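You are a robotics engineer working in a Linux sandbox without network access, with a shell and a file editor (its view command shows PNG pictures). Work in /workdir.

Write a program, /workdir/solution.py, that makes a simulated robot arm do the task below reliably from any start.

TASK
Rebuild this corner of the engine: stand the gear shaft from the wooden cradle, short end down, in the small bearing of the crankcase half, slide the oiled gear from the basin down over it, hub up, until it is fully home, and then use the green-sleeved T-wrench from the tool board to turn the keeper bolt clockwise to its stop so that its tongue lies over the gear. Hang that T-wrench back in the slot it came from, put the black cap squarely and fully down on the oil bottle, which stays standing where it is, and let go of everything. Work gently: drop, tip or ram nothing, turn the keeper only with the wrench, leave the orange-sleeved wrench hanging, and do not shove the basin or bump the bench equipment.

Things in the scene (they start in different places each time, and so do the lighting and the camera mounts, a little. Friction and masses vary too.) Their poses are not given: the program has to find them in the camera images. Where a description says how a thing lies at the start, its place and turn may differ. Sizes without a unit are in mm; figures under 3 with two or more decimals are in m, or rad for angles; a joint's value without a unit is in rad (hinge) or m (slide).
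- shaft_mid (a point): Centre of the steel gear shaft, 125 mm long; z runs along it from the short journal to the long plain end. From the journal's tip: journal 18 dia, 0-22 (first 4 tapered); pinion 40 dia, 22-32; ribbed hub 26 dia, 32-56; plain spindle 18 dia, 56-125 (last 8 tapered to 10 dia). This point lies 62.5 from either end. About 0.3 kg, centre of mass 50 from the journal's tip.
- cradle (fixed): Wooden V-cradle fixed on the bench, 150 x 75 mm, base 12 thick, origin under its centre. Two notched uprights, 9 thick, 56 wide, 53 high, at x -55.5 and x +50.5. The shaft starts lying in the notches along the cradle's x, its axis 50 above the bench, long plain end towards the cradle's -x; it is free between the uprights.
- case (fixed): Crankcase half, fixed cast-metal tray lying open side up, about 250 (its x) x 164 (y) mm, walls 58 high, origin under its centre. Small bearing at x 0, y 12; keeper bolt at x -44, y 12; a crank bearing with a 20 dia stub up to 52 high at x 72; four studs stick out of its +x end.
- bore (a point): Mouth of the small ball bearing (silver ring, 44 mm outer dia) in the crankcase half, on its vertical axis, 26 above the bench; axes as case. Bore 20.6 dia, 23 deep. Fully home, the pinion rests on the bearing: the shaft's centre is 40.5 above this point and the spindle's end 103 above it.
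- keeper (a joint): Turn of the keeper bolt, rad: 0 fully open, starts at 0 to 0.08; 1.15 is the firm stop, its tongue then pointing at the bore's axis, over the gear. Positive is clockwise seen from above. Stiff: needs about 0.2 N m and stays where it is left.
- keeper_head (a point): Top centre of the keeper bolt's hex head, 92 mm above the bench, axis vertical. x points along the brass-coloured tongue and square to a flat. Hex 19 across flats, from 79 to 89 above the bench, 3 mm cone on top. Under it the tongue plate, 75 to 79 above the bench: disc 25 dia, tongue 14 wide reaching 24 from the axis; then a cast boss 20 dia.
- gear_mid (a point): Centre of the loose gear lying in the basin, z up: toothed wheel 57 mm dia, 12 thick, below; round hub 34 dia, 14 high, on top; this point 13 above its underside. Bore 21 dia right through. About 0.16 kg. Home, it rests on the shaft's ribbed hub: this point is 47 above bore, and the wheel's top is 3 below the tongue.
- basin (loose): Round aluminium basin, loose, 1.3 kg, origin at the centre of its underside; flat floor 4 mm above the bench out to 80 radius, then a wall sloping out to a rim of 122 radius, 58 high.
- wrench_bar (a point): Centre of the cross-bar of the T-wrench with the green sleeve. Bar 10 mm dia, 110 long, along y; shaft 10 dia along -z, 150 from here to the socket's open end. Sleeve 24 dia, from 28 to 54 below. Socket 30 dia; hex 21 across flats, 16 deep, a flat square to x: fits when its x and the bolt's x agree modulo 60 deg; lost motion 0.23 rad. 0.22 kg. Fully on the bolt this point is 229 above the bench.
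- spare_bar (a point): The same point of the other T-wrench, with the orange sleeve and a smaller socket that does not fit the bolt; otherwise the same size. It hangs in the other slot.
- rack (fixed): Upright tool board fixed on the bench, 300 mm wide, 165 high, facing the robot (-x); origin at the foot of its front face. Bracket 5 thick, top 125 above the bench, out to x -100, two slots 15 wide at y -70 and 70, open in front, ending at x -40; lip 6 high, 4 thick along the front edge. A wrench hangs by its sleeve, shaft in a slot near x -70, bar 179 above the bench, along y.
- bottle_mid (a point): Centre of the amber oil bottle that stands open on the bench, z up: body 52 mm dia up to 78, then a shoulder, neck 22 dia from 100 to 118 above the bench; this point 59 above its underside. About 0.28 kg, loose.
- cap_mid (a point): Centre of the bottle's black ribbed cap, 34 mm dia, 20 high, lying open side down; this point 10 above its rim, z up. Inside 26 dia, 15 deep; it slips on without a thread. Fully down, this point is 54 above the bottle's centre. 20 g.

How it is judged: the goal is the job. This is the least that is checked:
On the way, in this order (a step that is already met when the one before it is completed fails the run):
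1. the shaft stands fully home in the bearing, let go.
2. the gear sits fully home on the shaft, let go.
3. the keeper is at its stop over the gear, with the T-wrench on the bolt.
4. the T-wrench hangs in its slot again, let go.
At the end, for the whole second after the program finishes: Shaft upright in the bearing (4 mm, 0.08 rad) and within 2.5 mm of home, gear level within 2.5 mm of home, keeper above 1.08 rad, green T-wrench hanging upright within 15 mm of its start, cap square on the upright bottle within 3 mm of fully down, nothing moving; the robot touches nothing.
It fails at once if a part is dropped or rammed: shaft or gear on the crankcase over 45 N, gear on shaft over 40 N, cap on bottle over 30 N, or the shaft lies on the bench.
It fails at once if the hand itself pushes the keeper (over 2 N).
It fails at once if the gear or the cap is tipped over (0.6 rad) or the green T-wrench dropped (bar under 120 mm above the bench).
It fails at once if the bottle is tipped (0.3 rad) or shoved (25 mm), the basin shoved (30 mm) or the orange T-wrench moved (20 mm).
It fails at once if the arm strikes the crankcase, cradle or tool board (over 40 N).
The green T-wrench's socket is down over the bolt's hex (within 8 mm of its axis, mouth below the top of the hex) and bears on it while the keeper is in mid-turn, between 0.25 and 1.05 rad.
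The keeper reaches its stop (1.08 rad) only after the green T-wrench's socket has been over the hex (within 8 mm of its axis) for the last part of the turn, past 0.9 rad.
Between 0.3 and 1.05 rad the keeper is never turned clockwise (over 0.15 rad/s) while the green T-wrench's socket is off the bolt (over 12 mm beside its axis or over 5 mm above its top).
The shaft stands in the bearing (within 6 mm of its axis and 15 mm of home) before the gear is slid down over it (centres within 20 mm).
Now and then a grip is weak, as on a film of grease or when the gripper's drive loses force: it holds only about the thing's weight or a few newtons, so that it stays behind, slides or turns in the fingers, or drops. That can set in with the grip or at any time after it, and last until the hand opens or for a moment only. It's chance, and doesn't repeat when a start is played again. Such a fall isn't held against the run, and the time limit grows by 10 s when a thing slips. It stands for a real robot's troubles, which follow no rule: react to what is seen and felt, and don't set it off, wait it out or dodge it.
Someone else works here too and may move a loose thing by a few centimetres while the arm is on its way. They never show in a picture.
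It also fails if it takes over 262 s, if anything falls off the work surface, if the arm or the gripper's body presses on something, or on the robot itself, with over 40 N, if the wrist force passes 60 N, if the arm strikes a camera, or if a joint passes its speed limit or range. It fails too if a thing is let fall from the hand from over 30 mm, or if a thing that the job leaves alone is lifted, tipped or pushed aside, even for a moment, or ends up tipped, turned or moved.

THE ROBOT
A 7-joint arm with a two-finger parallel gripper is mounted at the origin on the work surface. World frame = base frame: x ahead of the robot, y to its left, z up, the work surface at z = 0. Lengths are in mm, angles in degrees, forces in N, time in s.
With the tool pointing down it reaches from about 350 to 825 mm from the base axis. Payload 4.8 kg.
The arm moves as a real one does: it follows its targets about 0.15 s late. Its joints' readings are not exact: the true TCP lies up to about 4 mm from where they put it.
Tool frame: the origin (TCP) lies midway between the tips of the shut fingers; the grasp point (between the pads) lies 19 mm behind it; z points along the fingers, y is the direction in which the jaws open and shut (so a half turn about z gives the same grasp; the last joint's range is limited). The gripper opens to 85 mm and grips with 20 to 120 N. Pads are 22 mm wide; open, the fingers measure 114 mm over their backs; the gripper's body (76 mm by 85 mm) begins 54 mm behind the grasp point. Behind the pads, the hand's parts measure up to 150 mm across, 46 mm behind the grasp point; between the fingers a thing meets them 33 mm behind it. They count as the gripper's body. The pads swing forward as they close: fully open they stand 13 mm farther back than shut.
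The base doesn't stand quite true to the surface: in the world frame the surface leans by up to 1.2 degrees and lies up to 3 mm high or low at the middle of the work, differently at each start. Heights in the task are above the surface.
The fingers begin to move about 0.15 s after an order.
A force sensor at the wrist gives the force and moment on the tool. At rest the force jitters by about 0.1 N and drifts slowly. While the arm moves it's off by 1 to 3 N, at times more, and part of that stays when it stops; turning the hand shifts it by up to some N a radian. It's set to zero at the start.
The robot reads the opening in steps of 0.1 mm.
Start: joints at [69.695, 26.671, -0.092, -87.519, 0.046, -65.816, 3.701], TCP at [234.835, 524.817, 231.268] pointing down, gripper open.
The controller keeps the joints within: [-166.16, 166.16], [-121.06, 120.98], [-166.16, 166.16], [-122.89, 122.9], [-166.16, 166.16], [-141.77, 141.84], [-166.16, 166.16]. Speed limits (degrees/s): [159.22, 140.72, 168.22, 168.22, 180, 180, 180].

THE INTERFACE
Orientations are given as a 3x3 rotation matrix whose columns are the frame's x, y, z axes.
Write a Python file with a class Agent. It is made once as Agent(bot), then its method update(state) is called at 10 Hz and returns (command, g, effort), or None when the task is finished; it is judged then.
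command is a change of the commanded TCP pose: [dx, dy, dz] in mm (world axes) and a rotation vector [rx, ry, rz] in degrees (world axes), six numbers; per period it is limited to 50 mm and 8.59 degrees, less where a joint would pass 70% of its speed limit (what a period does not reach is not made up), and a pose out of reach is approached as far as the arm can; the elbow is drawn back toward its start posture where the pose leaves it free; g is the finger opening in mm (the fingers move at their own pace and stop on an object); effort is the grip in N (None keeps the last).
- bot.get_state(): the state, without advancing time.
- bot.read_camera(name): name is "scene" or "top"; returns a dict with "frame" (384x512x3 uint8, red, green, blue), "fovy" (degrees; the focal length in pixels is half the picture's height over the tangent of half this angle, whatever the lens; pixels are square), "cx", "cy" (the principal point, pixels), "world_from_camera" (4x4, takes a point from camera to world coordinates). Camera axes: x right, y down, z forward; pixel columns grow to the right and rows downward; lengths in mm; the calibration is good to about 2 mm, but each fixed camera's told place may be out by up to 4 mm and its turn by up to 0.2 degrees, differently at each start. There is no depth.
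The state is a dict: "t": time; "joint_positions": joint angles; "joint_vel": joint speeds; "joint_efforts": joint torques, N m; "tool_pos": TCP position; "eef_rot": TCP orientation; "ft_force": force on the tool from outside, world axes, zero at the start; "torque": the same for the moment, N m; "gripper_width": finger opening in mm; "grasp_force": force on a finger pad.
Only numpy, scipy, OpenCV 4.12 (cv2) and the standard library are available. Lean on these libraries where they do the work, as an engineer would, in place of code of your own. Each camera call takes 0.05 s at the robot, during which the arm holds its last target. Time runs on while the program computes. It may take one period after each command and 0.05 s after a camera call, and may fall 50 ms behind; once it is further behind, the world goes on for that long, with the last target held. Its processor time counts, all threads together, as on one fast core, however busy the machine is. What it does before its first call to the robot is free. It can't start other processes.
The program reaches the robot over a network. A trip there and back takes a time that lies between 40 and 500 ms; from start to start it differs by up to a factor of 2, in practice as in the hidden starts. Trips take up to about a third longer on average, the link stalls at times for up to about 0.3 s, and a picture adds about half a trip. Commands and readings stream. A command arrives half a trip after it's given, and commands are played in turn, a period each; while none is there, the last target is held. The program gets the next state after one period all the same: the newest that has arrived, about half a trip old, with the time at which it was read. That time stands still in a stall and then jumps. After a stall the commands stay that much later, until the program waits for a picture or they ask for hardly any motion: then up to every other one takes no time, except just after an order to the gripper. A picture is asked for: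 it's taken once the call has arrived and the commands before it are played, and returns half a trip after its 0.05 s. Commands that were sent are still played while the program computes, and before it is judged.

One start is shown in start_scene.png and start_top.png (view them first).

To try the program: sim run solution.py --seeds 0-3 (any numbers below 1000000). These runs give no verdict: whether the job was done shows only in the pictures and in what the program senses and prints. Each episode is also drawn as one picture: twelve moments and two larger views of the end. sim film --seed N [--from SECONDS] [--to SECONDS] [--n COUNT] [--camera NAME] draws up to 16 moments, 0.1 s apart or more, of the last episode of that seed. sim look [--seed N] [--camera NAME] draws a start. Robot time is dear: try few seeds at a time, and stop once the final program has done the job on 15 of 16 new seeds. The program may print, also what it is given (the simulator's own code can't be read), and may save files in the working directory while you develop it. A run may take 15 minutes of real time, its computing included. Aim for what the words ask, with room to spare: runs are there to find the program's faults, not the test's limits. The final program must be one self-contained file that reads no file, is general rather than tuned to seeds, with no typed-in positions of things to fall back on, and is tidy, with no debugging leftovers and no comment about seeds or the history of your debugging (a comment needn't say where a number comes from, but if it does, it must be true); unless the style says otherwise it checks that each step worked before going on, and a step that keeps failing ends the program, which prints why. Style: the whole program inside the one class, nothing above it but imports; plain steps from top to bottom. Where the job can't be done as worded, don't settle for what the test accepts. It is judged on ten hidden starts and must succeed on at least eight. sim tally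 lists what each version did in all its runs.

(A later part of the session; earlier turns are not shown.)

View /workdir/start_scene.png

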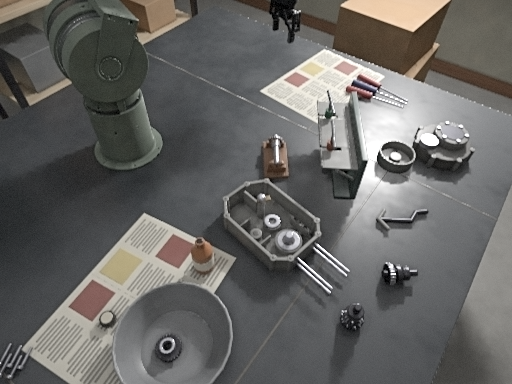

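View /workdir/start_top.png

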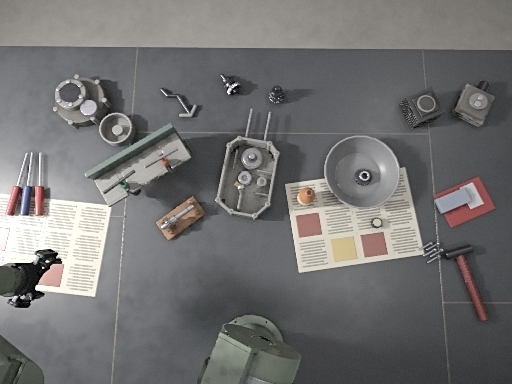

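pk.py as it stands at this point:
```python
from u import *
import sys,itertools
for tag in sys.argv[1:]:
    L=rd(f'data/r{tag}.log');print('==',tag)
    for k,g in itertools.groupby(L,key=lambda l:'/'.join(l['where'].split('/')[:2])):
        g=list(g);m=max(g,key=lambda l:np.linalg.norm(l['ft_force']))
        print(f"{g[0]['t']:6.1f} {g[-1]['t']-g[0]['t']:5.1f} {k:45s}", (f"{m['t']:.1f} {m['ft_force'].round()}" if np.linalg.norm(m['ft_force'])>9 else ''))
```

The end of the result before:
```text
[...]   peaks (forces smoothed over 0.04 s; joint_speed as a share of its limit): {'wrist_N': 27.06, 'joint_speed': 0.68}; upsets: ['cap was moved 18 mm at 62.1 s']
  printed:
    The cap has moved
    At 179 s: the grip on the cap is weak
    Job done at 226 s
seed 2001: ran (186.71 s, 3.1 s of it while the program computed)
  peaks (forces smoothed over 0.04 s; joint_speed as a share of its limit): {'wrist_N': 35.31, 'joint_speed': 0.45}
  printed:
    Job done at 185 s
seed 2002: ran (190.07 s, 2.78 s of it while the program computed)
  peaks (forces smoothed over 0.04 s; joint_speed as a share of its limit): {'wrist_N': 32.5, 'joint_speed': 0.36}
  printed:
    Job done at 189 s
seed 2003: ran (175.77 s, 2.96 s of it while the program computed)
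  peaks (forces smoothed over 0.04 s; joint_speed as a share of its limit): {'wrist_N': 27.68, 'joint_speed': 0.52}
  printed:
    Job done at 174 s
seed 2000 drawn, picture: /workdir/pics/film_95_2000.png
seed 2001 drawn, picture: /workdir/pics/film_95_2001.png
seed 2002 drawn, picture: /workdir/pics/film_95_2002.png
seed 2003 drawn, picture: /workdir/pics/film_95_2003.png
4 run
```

```bash
cd /workdir && cat > ends.py <<'E'
import cv2,sys,glob,numpy as np
ims=[cv2.imread(sorted(glob.glob(f'pics/film_*_{s}.png'))[-1]) for s in sys.argv[1:]]
rows=[np.hstack([cv2.resize(im[775:1005,130:520],None,fx=2.1,fy=2.1,interpolation=cv2.INTER_CUBIC),cv2.resize(im[775:1075,700:1100],(644,483),interpolation=cv2.INTER_CUBIC)]) for im in ims]
cv2.imwrite('pics/a.png',np.vstack(rows))
E
python3 ends.py 2000 2001 2002 2003; sim run solution.py --seeds 2004-2007
```

View /workdir/pics/a.png

```text
seed 2004: ran (186.67 s, 2.9 s of it while the program computed)
  peaks (forces smoothed over 0.04 s; joint_speed as a share of its limit): {'wrist_N': 31.06, 'joint_speed': 0.31}; upsets: ['cap was moved 35 mm at 46.6 s']
  printed:
    The cap has moved
    Job done at 185 s
seed 2005: ran (199.96 s, 3.3 s of it while the program computed)
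  peaks (forces smoothed over 0.04 s; joint_speed as a share of its limit): {'wrist_N': 30.17, 'joint_speed': 0.59}; upsets: ['cap was moved 27 mm at 59.9 s']
  printed:
    At 14 s: the grip on the shaft is weak
    The cap has moved
    Job done at 199 s
seed 2006: ran (185.22 s, 2.79 s of it while the program computed)
  peaks (forces smoothed over 0.04 s; joint_speed as a share of its limit): {'wrist_N': 34.13, 'joint_speed': 0.42}; upsets: ['cap was moved 24 mm at 20.8 s']
  printed:
    The shaft seems to have slipped in the fingers
    The cap has moved
    Job done at 184 s
seed 2007: ran (186.32 s, 2.85 s of it while the program computed)
  peaks (forces smoothed over 0.04 s; joint_speed as a share of its limit): {'wrist_N': 31.45, 'joint_speed': 0.37}; upsets: ['cap was moved 34 mm at 44.6 s']
  printed:
    The cap has moved
    Job done at 185 s
seed 2004 drawn, picture: /workdir/pics/film_99_2004.png
seed 2005 drawn, picture: /workdir/pics/film_99_2005.png
seed 2006 drawn, picture: /workdir/pics/film_99_2006.png
seed 2007 drawn, picture: /workdir/pics/film_99_2007.png
4 run
```

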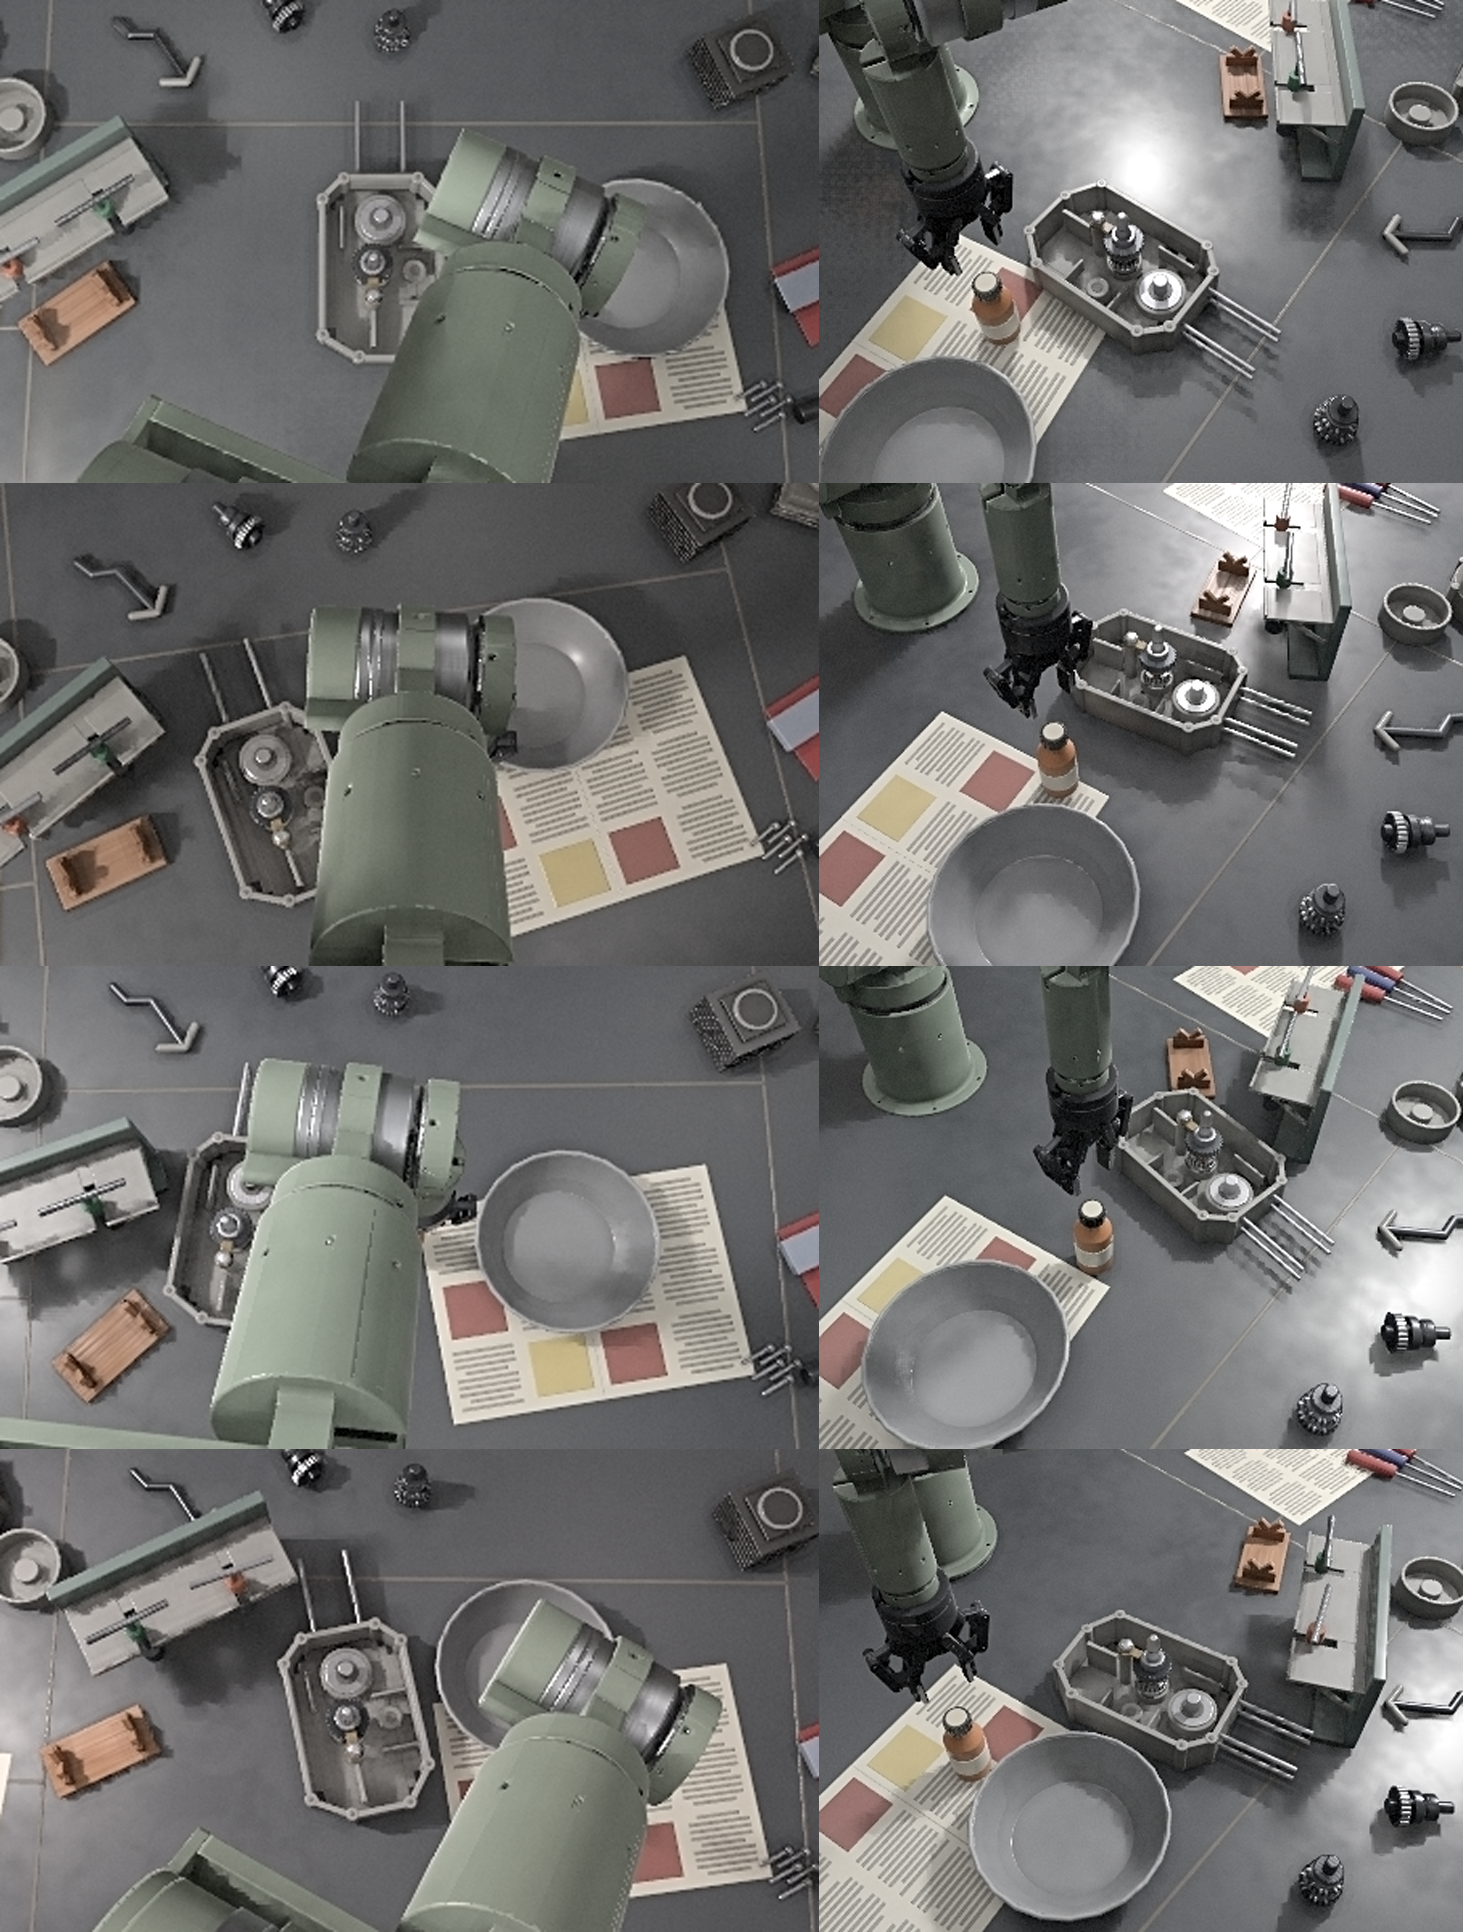

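```bash
cd /workdir && python3 ends.py 2004 2005 2006 2007; sim run solution.py --seeds 2008-2011
```

View /workdir/pics/a.png

```text
seed 2008: ran (179.97 s, 3.02 s of it while the program computed)
  peaks (forces smoothed over 0.04 s; joint_speed as a share of its limit): {'wrist_N': 36.8, 'joint_speed': 0.32}
  printed:
    Job done at 179 s
seed 2009: ran (190.14 s, 2.27 s of it while the program computed)
  peaks (forces smoothed over 0.04 s; joint_speed as a share of its limit): {'wrist_N': 32.42, 'joint_speed': 0.48}; upsets: ['cap was moved 31 mm at 45.7 s']
  printed:
    The cap has moved
    Job done at 189 s
seed 2010: ran (189.32 s, 2.7 s of it while the program computed)
  peaks (forces smoothed over 0.04 s; joint_speed as a share of its limit): {'wrist_N': 46.79, 'joint_speed': 0.41}
  printed:
    Job done at 188 s
seed 2011: ran (178.63 s, 2.17 s of it while the program computed)
  peaks (forces smoothed over 0.04 s; joint_speed as a share of its limit): {'wrist_N': 35.46, 'joint_speed': 0.5}; upsets: ['cap was moved 30 mm at 146.0 s']
  printed:
    The cap has moved
    Job done at 177 s
seed 2008 drawn, picture: /workdir/pics/film_103_2008.png
seed 2009 drawn, picture: /workdir/pics/film_103_2009.png
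seed 2010 drawn, picture: /workdir/pics/film_103_2010.png
seed 2011 drawn, picture: /workdir/pics/film_103_2011.png
4 run
```

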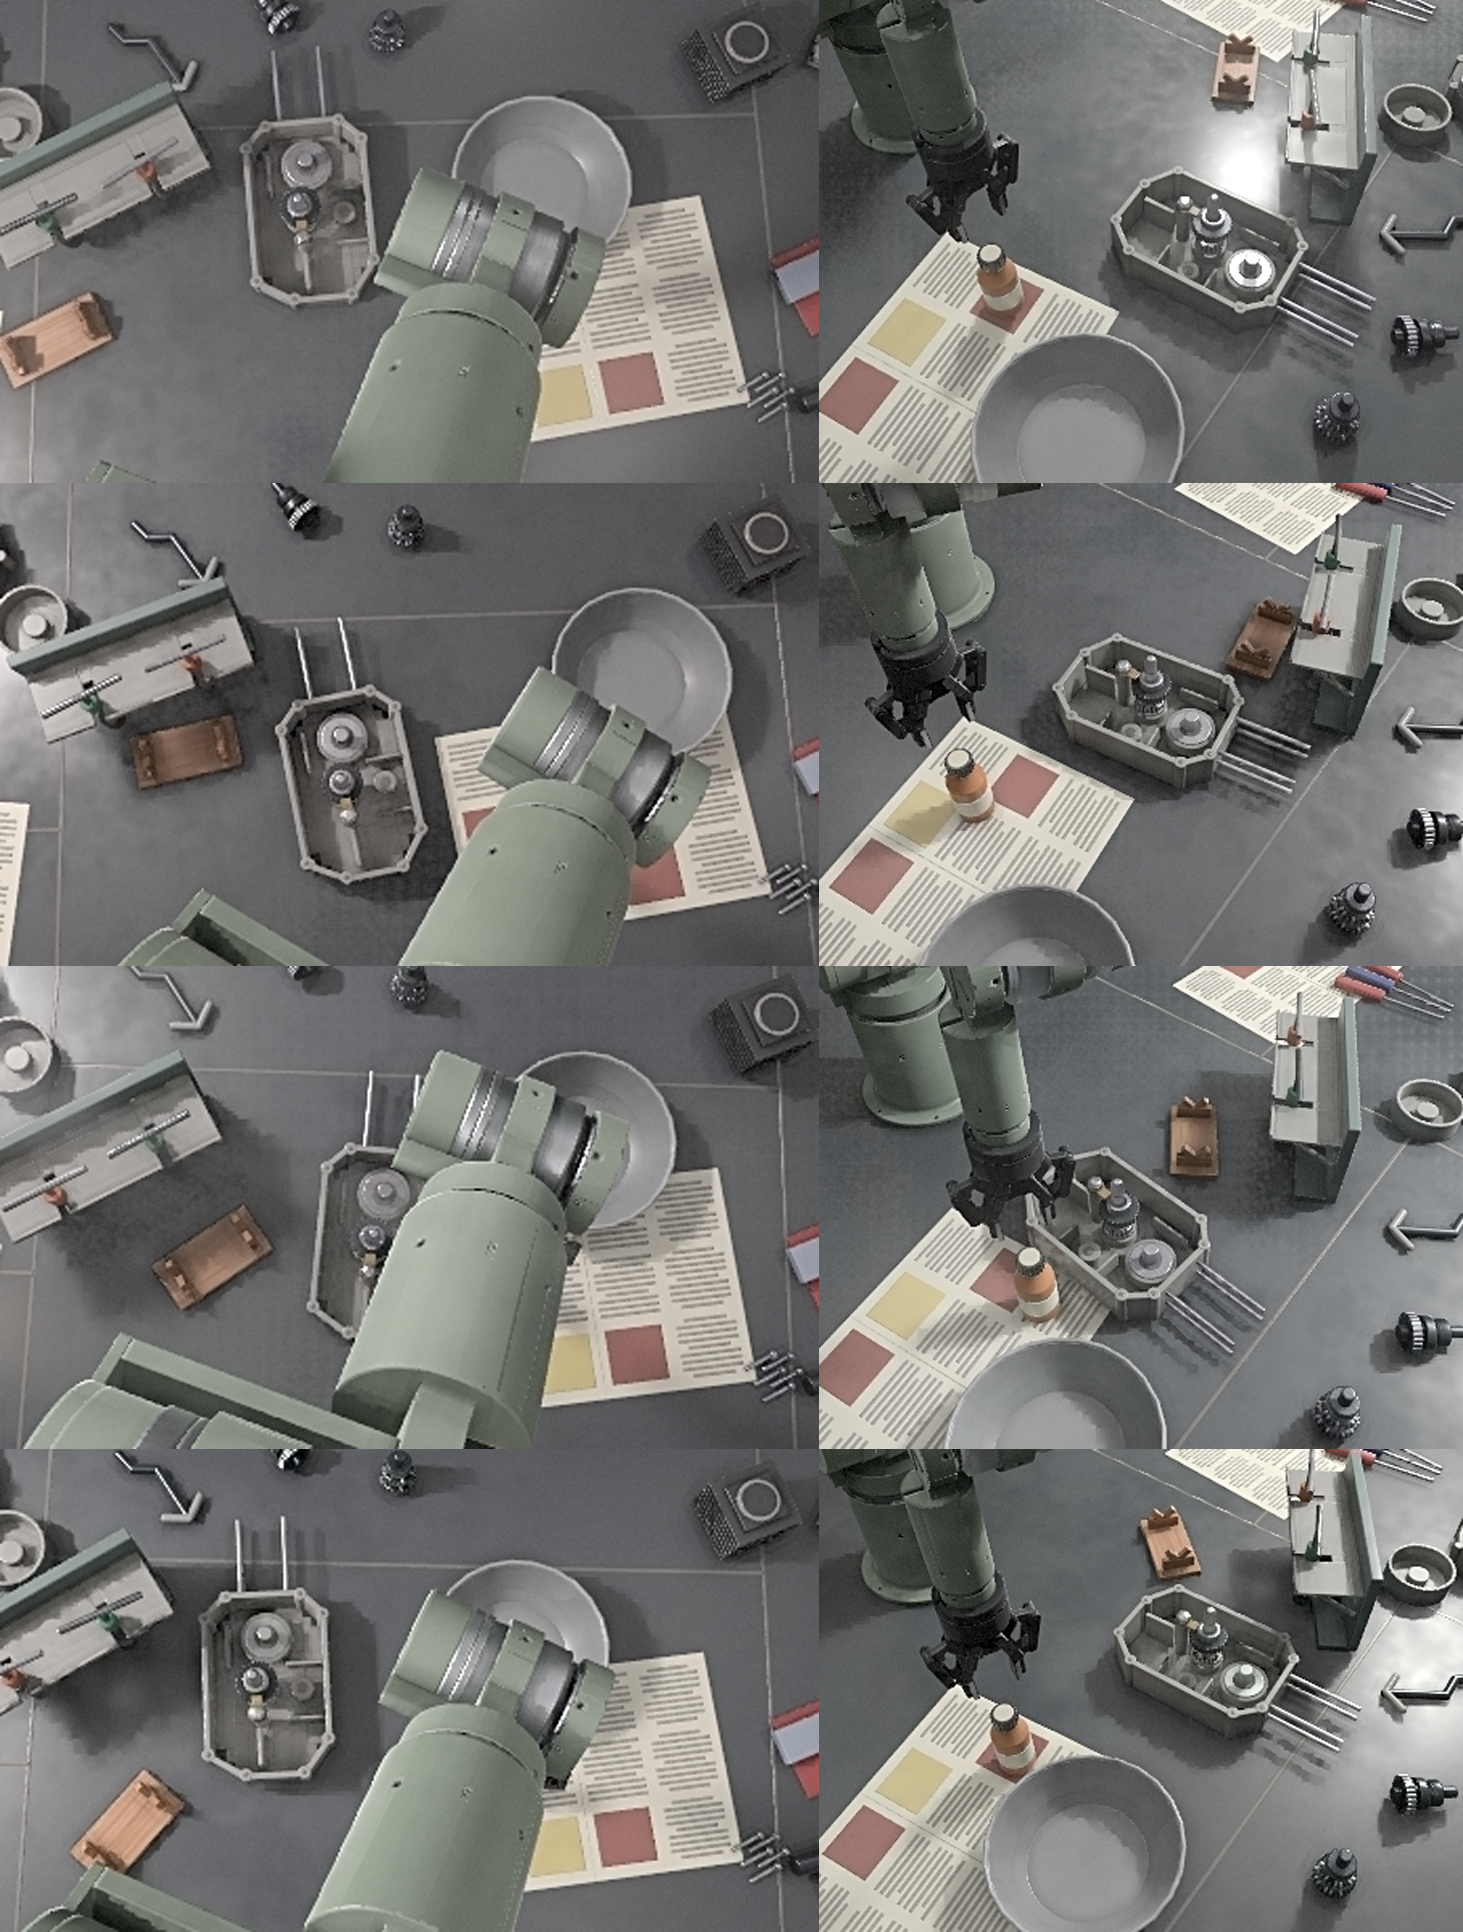

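```bash
cd /workdir && python3 ends.py 2008 2009 2010 2011; sim run solution.py --seeds 2012-2015; sim run dev.py --seeds 2010 | tee o3.txt | grep -v drawn; python3 pk.py $(grep -o 'tag [0-9]*' o3.txt | cut -d' ' -f2) | grep '\['
```

View /workdir/pics/a.png

```text
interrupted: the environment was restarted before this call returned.
```

```text
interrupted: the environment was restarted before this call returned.
```

Call bash:
```json
{"restart": true}
```

```bash
cd /workdir; timeout 30 sim tally | tail -8; ls -lt pics | head -8; ls -l solution.py o3.txt; pgrep -af 'sim run'; python3 -c "
s=open('solution.py').read();print('matches build', s==open('p1.txt').read().replace('#STEPS\n',open('p2.txt').read()));compile(s,'s','exec')"; grep -n 'print(\|open(\|seed' solution.py
```

```text
version 15, dev2.py: 4 runs, on seeds 0,14,20-21; peak wrist force 39 N, highest fall 5 mm, largest shift of a thing to be left alone 7 mm
version 16, dev.py: 4 runs, on seeds 100-103; peak wrist force 33 N, highest fall 4 mm, largest shift of a thing to be left alone 2 mm
version 17, solution.py: 4 runs, on seeds 1000-1003; peak wrist force 41 N, highest fall 2 mm, largest shift of a thing to be left alone 3 mm
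version 18, dev2.py: 2 runs, on seeds 1000,1002; peak wrist force 40 N, highest fall 0 mm, largest shift of a thing to be left alone 0 mm
version 19, dev2.py: 30 runs, on seeds 200-229; peak wrist force 0 N, highest fall 0 mm, largest shift of a thing to be left alone 0 mm
version 20, dev2.py: 4 runs, on seeds 209,211,1000,1002; peak wrist force 31 N, highest fall 2 mm, largest shift of a thing to be left alone 0 mm
version 21, solution.py as it stands: 16 runs, on seeds 2000-2015; peak wrist force 47 N, highest fall 2 mm, largest shift of a thing to be left alone 4 mm
version 22, dev.py: 1 runs, on seeds 2010; peak wrist force 33 N, highest fall 1 mm, largest shift of a thing to be left alone 327 mm
total 151416
-rw-r--r-- 1 agent agent 2066625 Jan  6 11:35 film_107_2015.png
-rw-r--r-- 1 agent agent 2008634 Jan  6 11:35 film_107_2014.png
-rw-r--r-- 1 agent agent 2030852 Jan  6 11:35 film_107_2013.png
-rw-r--r-- 1 agent agent 2055550 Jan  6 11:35 film_107_2012.png
-rw-r--r-- 1 agent agent 4190630 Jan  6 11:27 a.png
-rw-r--r-- 1 agent agent 2087590 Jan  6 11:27 film_103_2011.png
-rw-r--r-- 1 agent agent 2097006 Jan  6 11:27 film_103_2010.png
-rw-r--r-- 1 agent agent     0 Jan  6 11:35 o3.txt
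-rw-r--r-- 1 agent agent 55590 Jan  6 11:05 solution.py
matches build True
71:            print(f"Stopped at {state['t']:.0f} s: {why}")
92:                    print(f"At {self.state['t']:.0f} s: {why}")
96:        print(f"Job done at {self.state['t']:.0f} s")
428:            print(f"The {name} seems to have slipped in the fingers")
686:            print(f"The {name} has moved")
```

```bash
cd /workdir && f=$(grep -l 'seed 2012' /tmp/bash_jobs.*/*/stdout 2>/dev/null); echo "$f"; [ -n "$f" ] && cat $f | grep -v drawn; cp pics/a.png pics/e1.png; python3 ends.py 2012 2013 2014 2015; t=$(ls -t data/r*.log | head -1); ls -l $t; t=${t#data/r}; t=${t%.log}; timeout 60 python3 pk.py $t > pk.txt; grep '\[' pk.txt; tail -2 pk.txt
```

View /workdir/pics/e1.png

View /workdir/pics/a.png

```text
/tmp/bash_jobs.1000/ab51dc86259f/stdout
seed 2012: ran (201.33 s, 2.52 s of it while the program computed)
  peaks (forces smoothed over 0.04 s; joint_speed as a share of its limit): {'wrist_N': 37.99, 'joint_speed': 0.59}
  printed:
    At 15 s: the fingers lost their hold on the shaft
    Job done at 200 s
seed 2013: ran (188.15 s, 2.79 s of it while the program computed)
  peaks (forces smoothed over 0.04 s; joint_speed as a share of its limit): {'wrist_N': 33.6, 'joint_speed': 0.47}; upsets: ['cap was moved 24 mm at 44.3 s']
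  printed:
    The shaft seems to have slipped in the fingers
    The cap has moved
    Job done at 187 s
seed 2014: ran (184.7 s, 3.07 s of it while the program computed)
  peaks (forces smoothed over 0.04 s; joint_speed as a share of its limit): {'wrist_N': 33.21, 'joint_speed': 0.42}; upsets: ['cap was moved 28 mm at 43.5 s']
  printed:
    The cap has moved
    Job done at 183 s
seed 2015: ran (237.12 s, 2.48 s of it while the program computed)
  peaks (forces smoothed over 0.04 s; joint_speed as a share of its limit): {'wrist_N': 34.84, 'joint_speed': 0.62}; upsets: ['cap was moved 31 mm at 65.4 s']
  printed:
    The shaft seems to have slipped in the fingers
    The cap has moved
    At 189 s: the grip on the cap is weak
    Job done at 236 s
4 run
-rw-r--r-- 1 agent agent 1100356 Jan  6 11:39 data/r29073.log
  13.8   1.6 stand_shaft:131/back_off:587                  13.8 [-29. -24.  10.]
  15.5   0.4 stand_shaft:133/lift:393                      15.5 [-12.  -5.   0.]
  95.6   0.3 close_keeper:234/inspect:1062                 
  96.0   6.3 close_keeper:235/insert:1059
```

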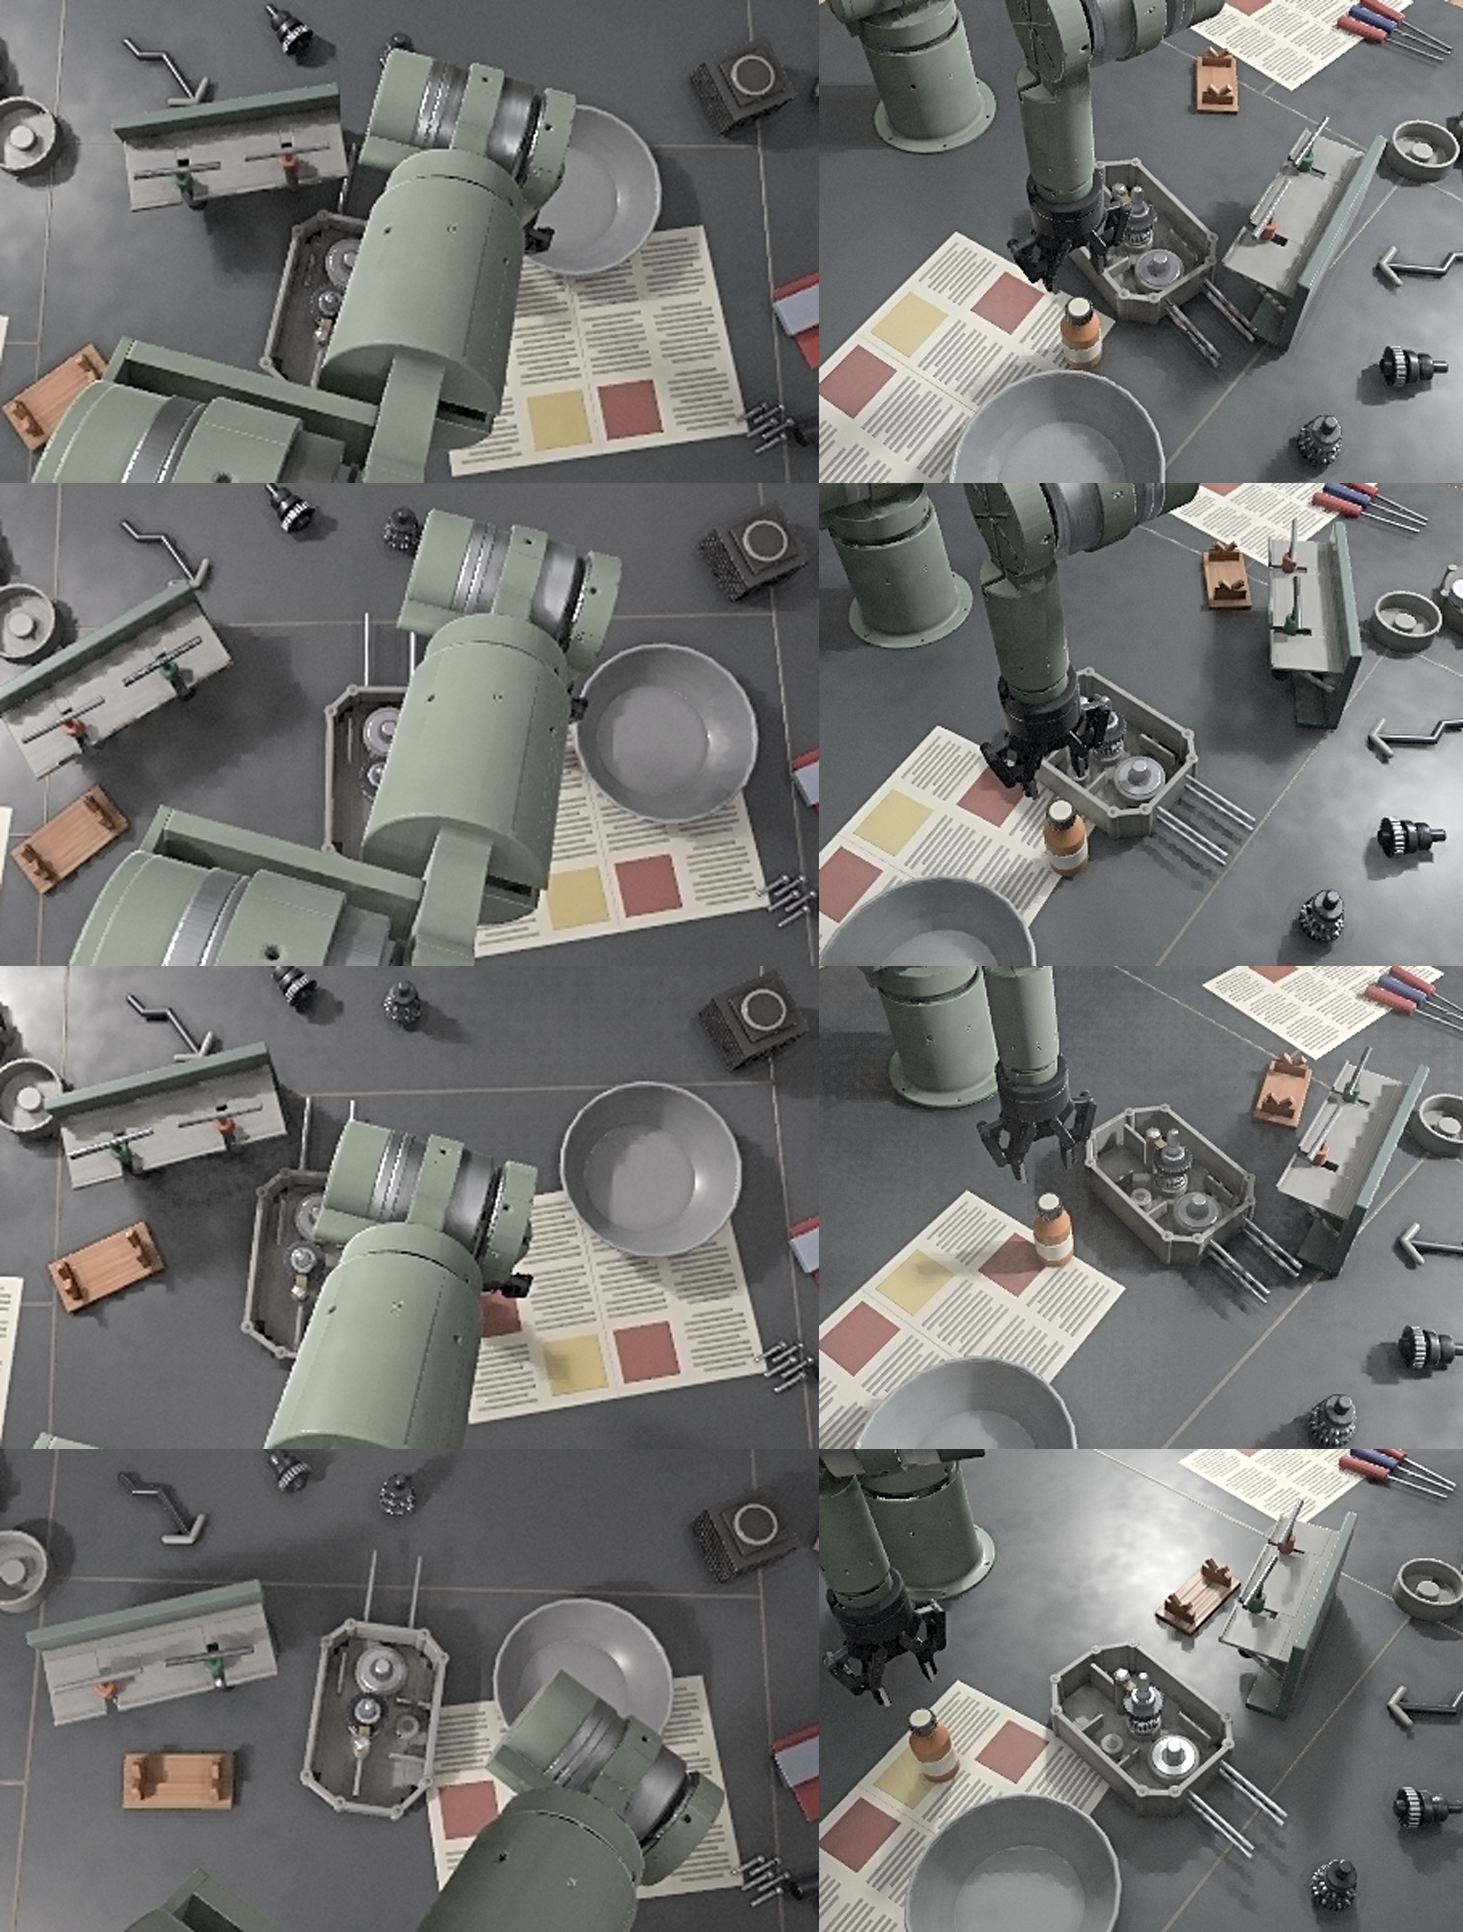

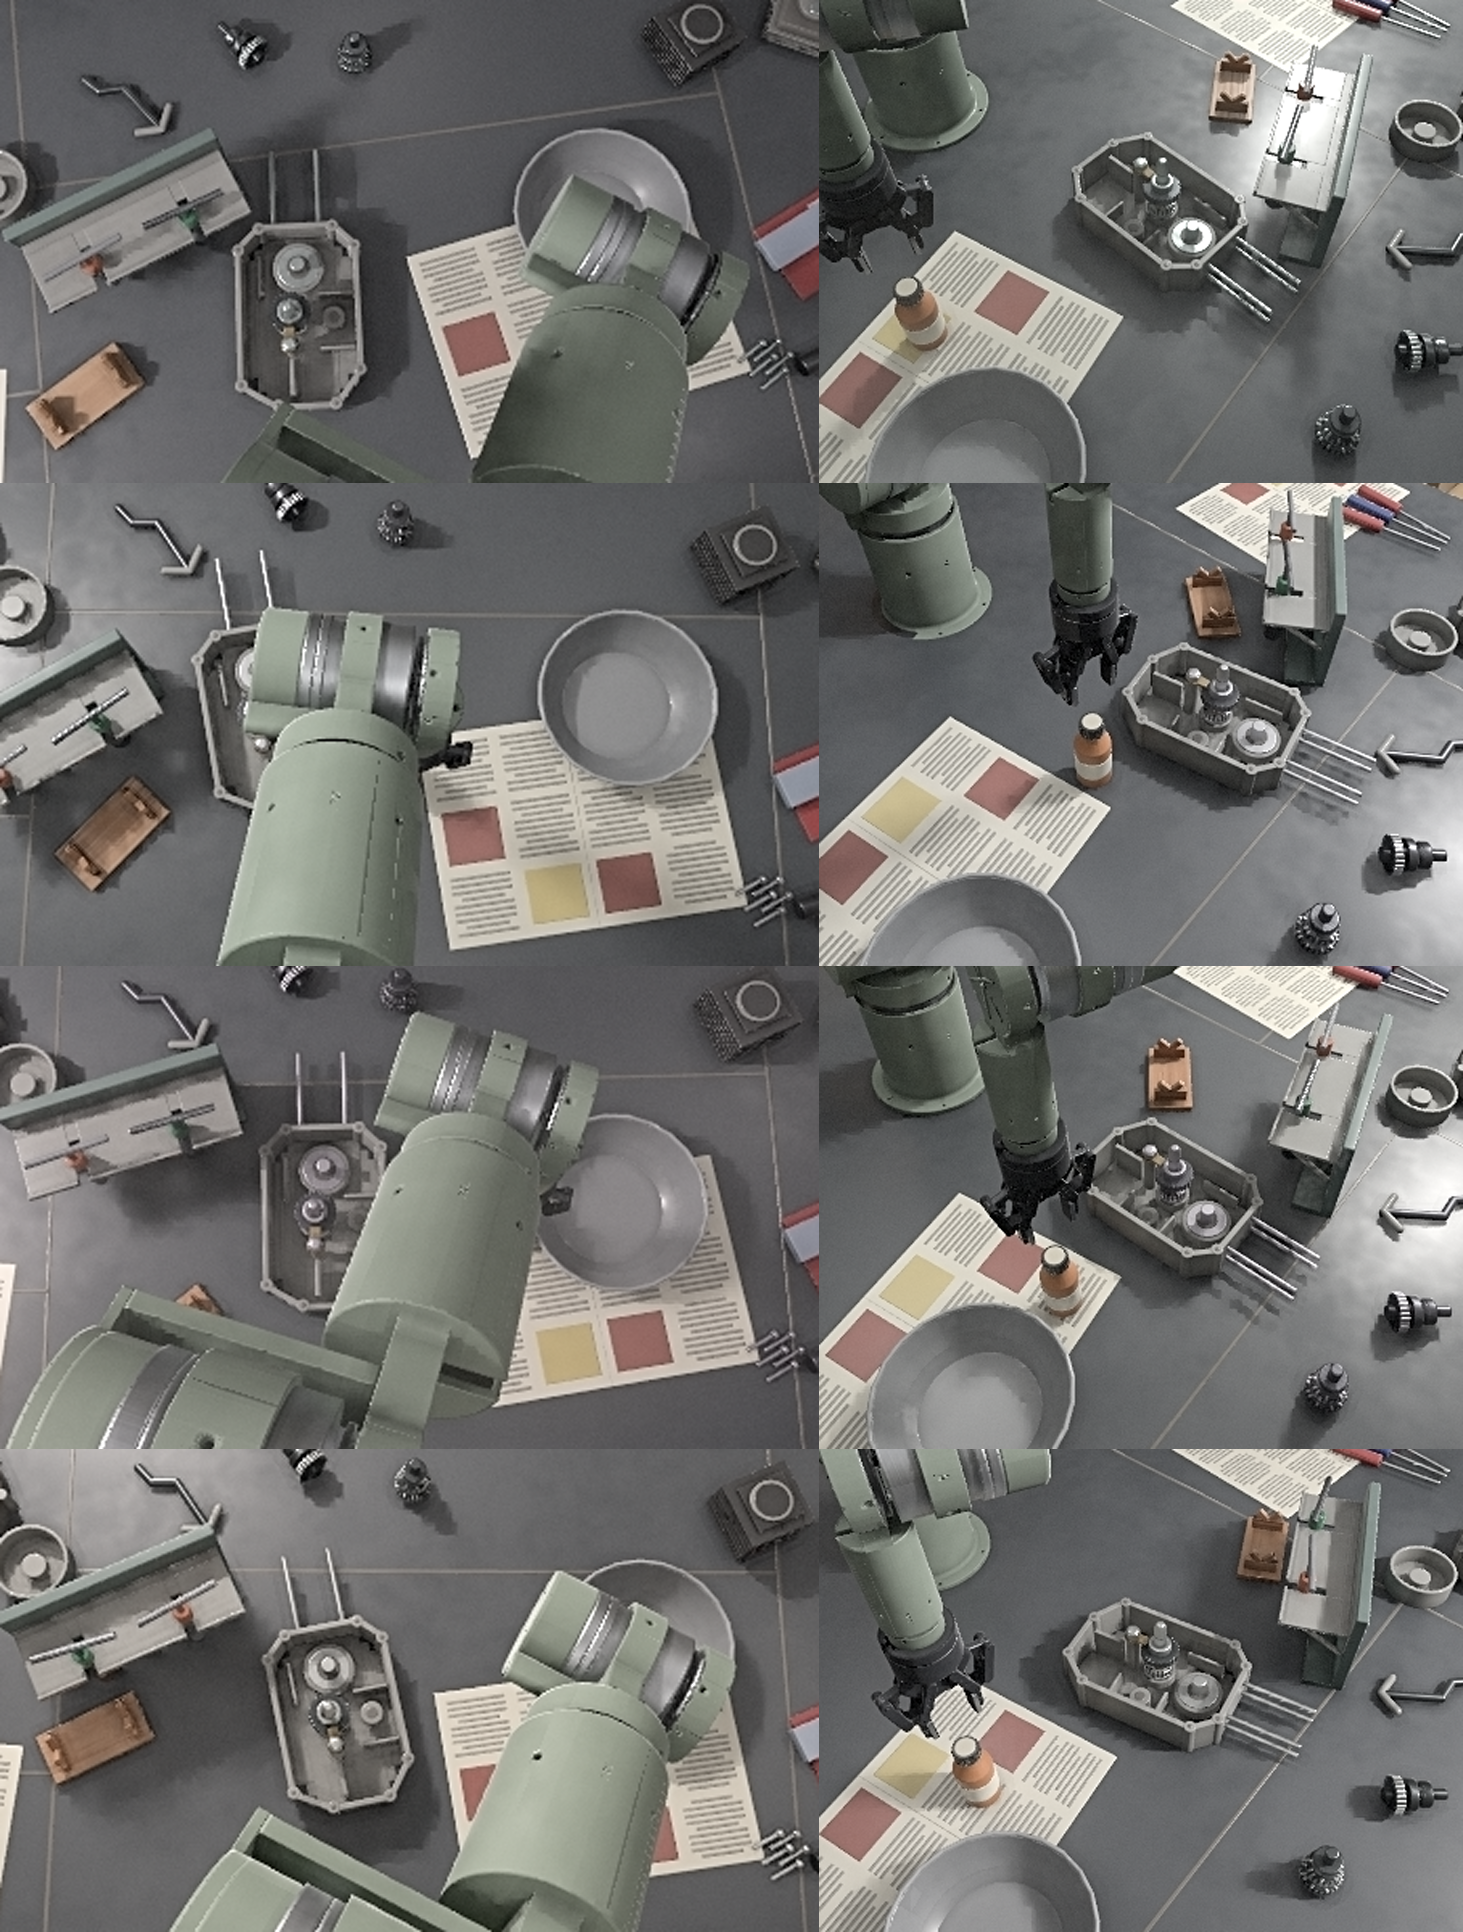

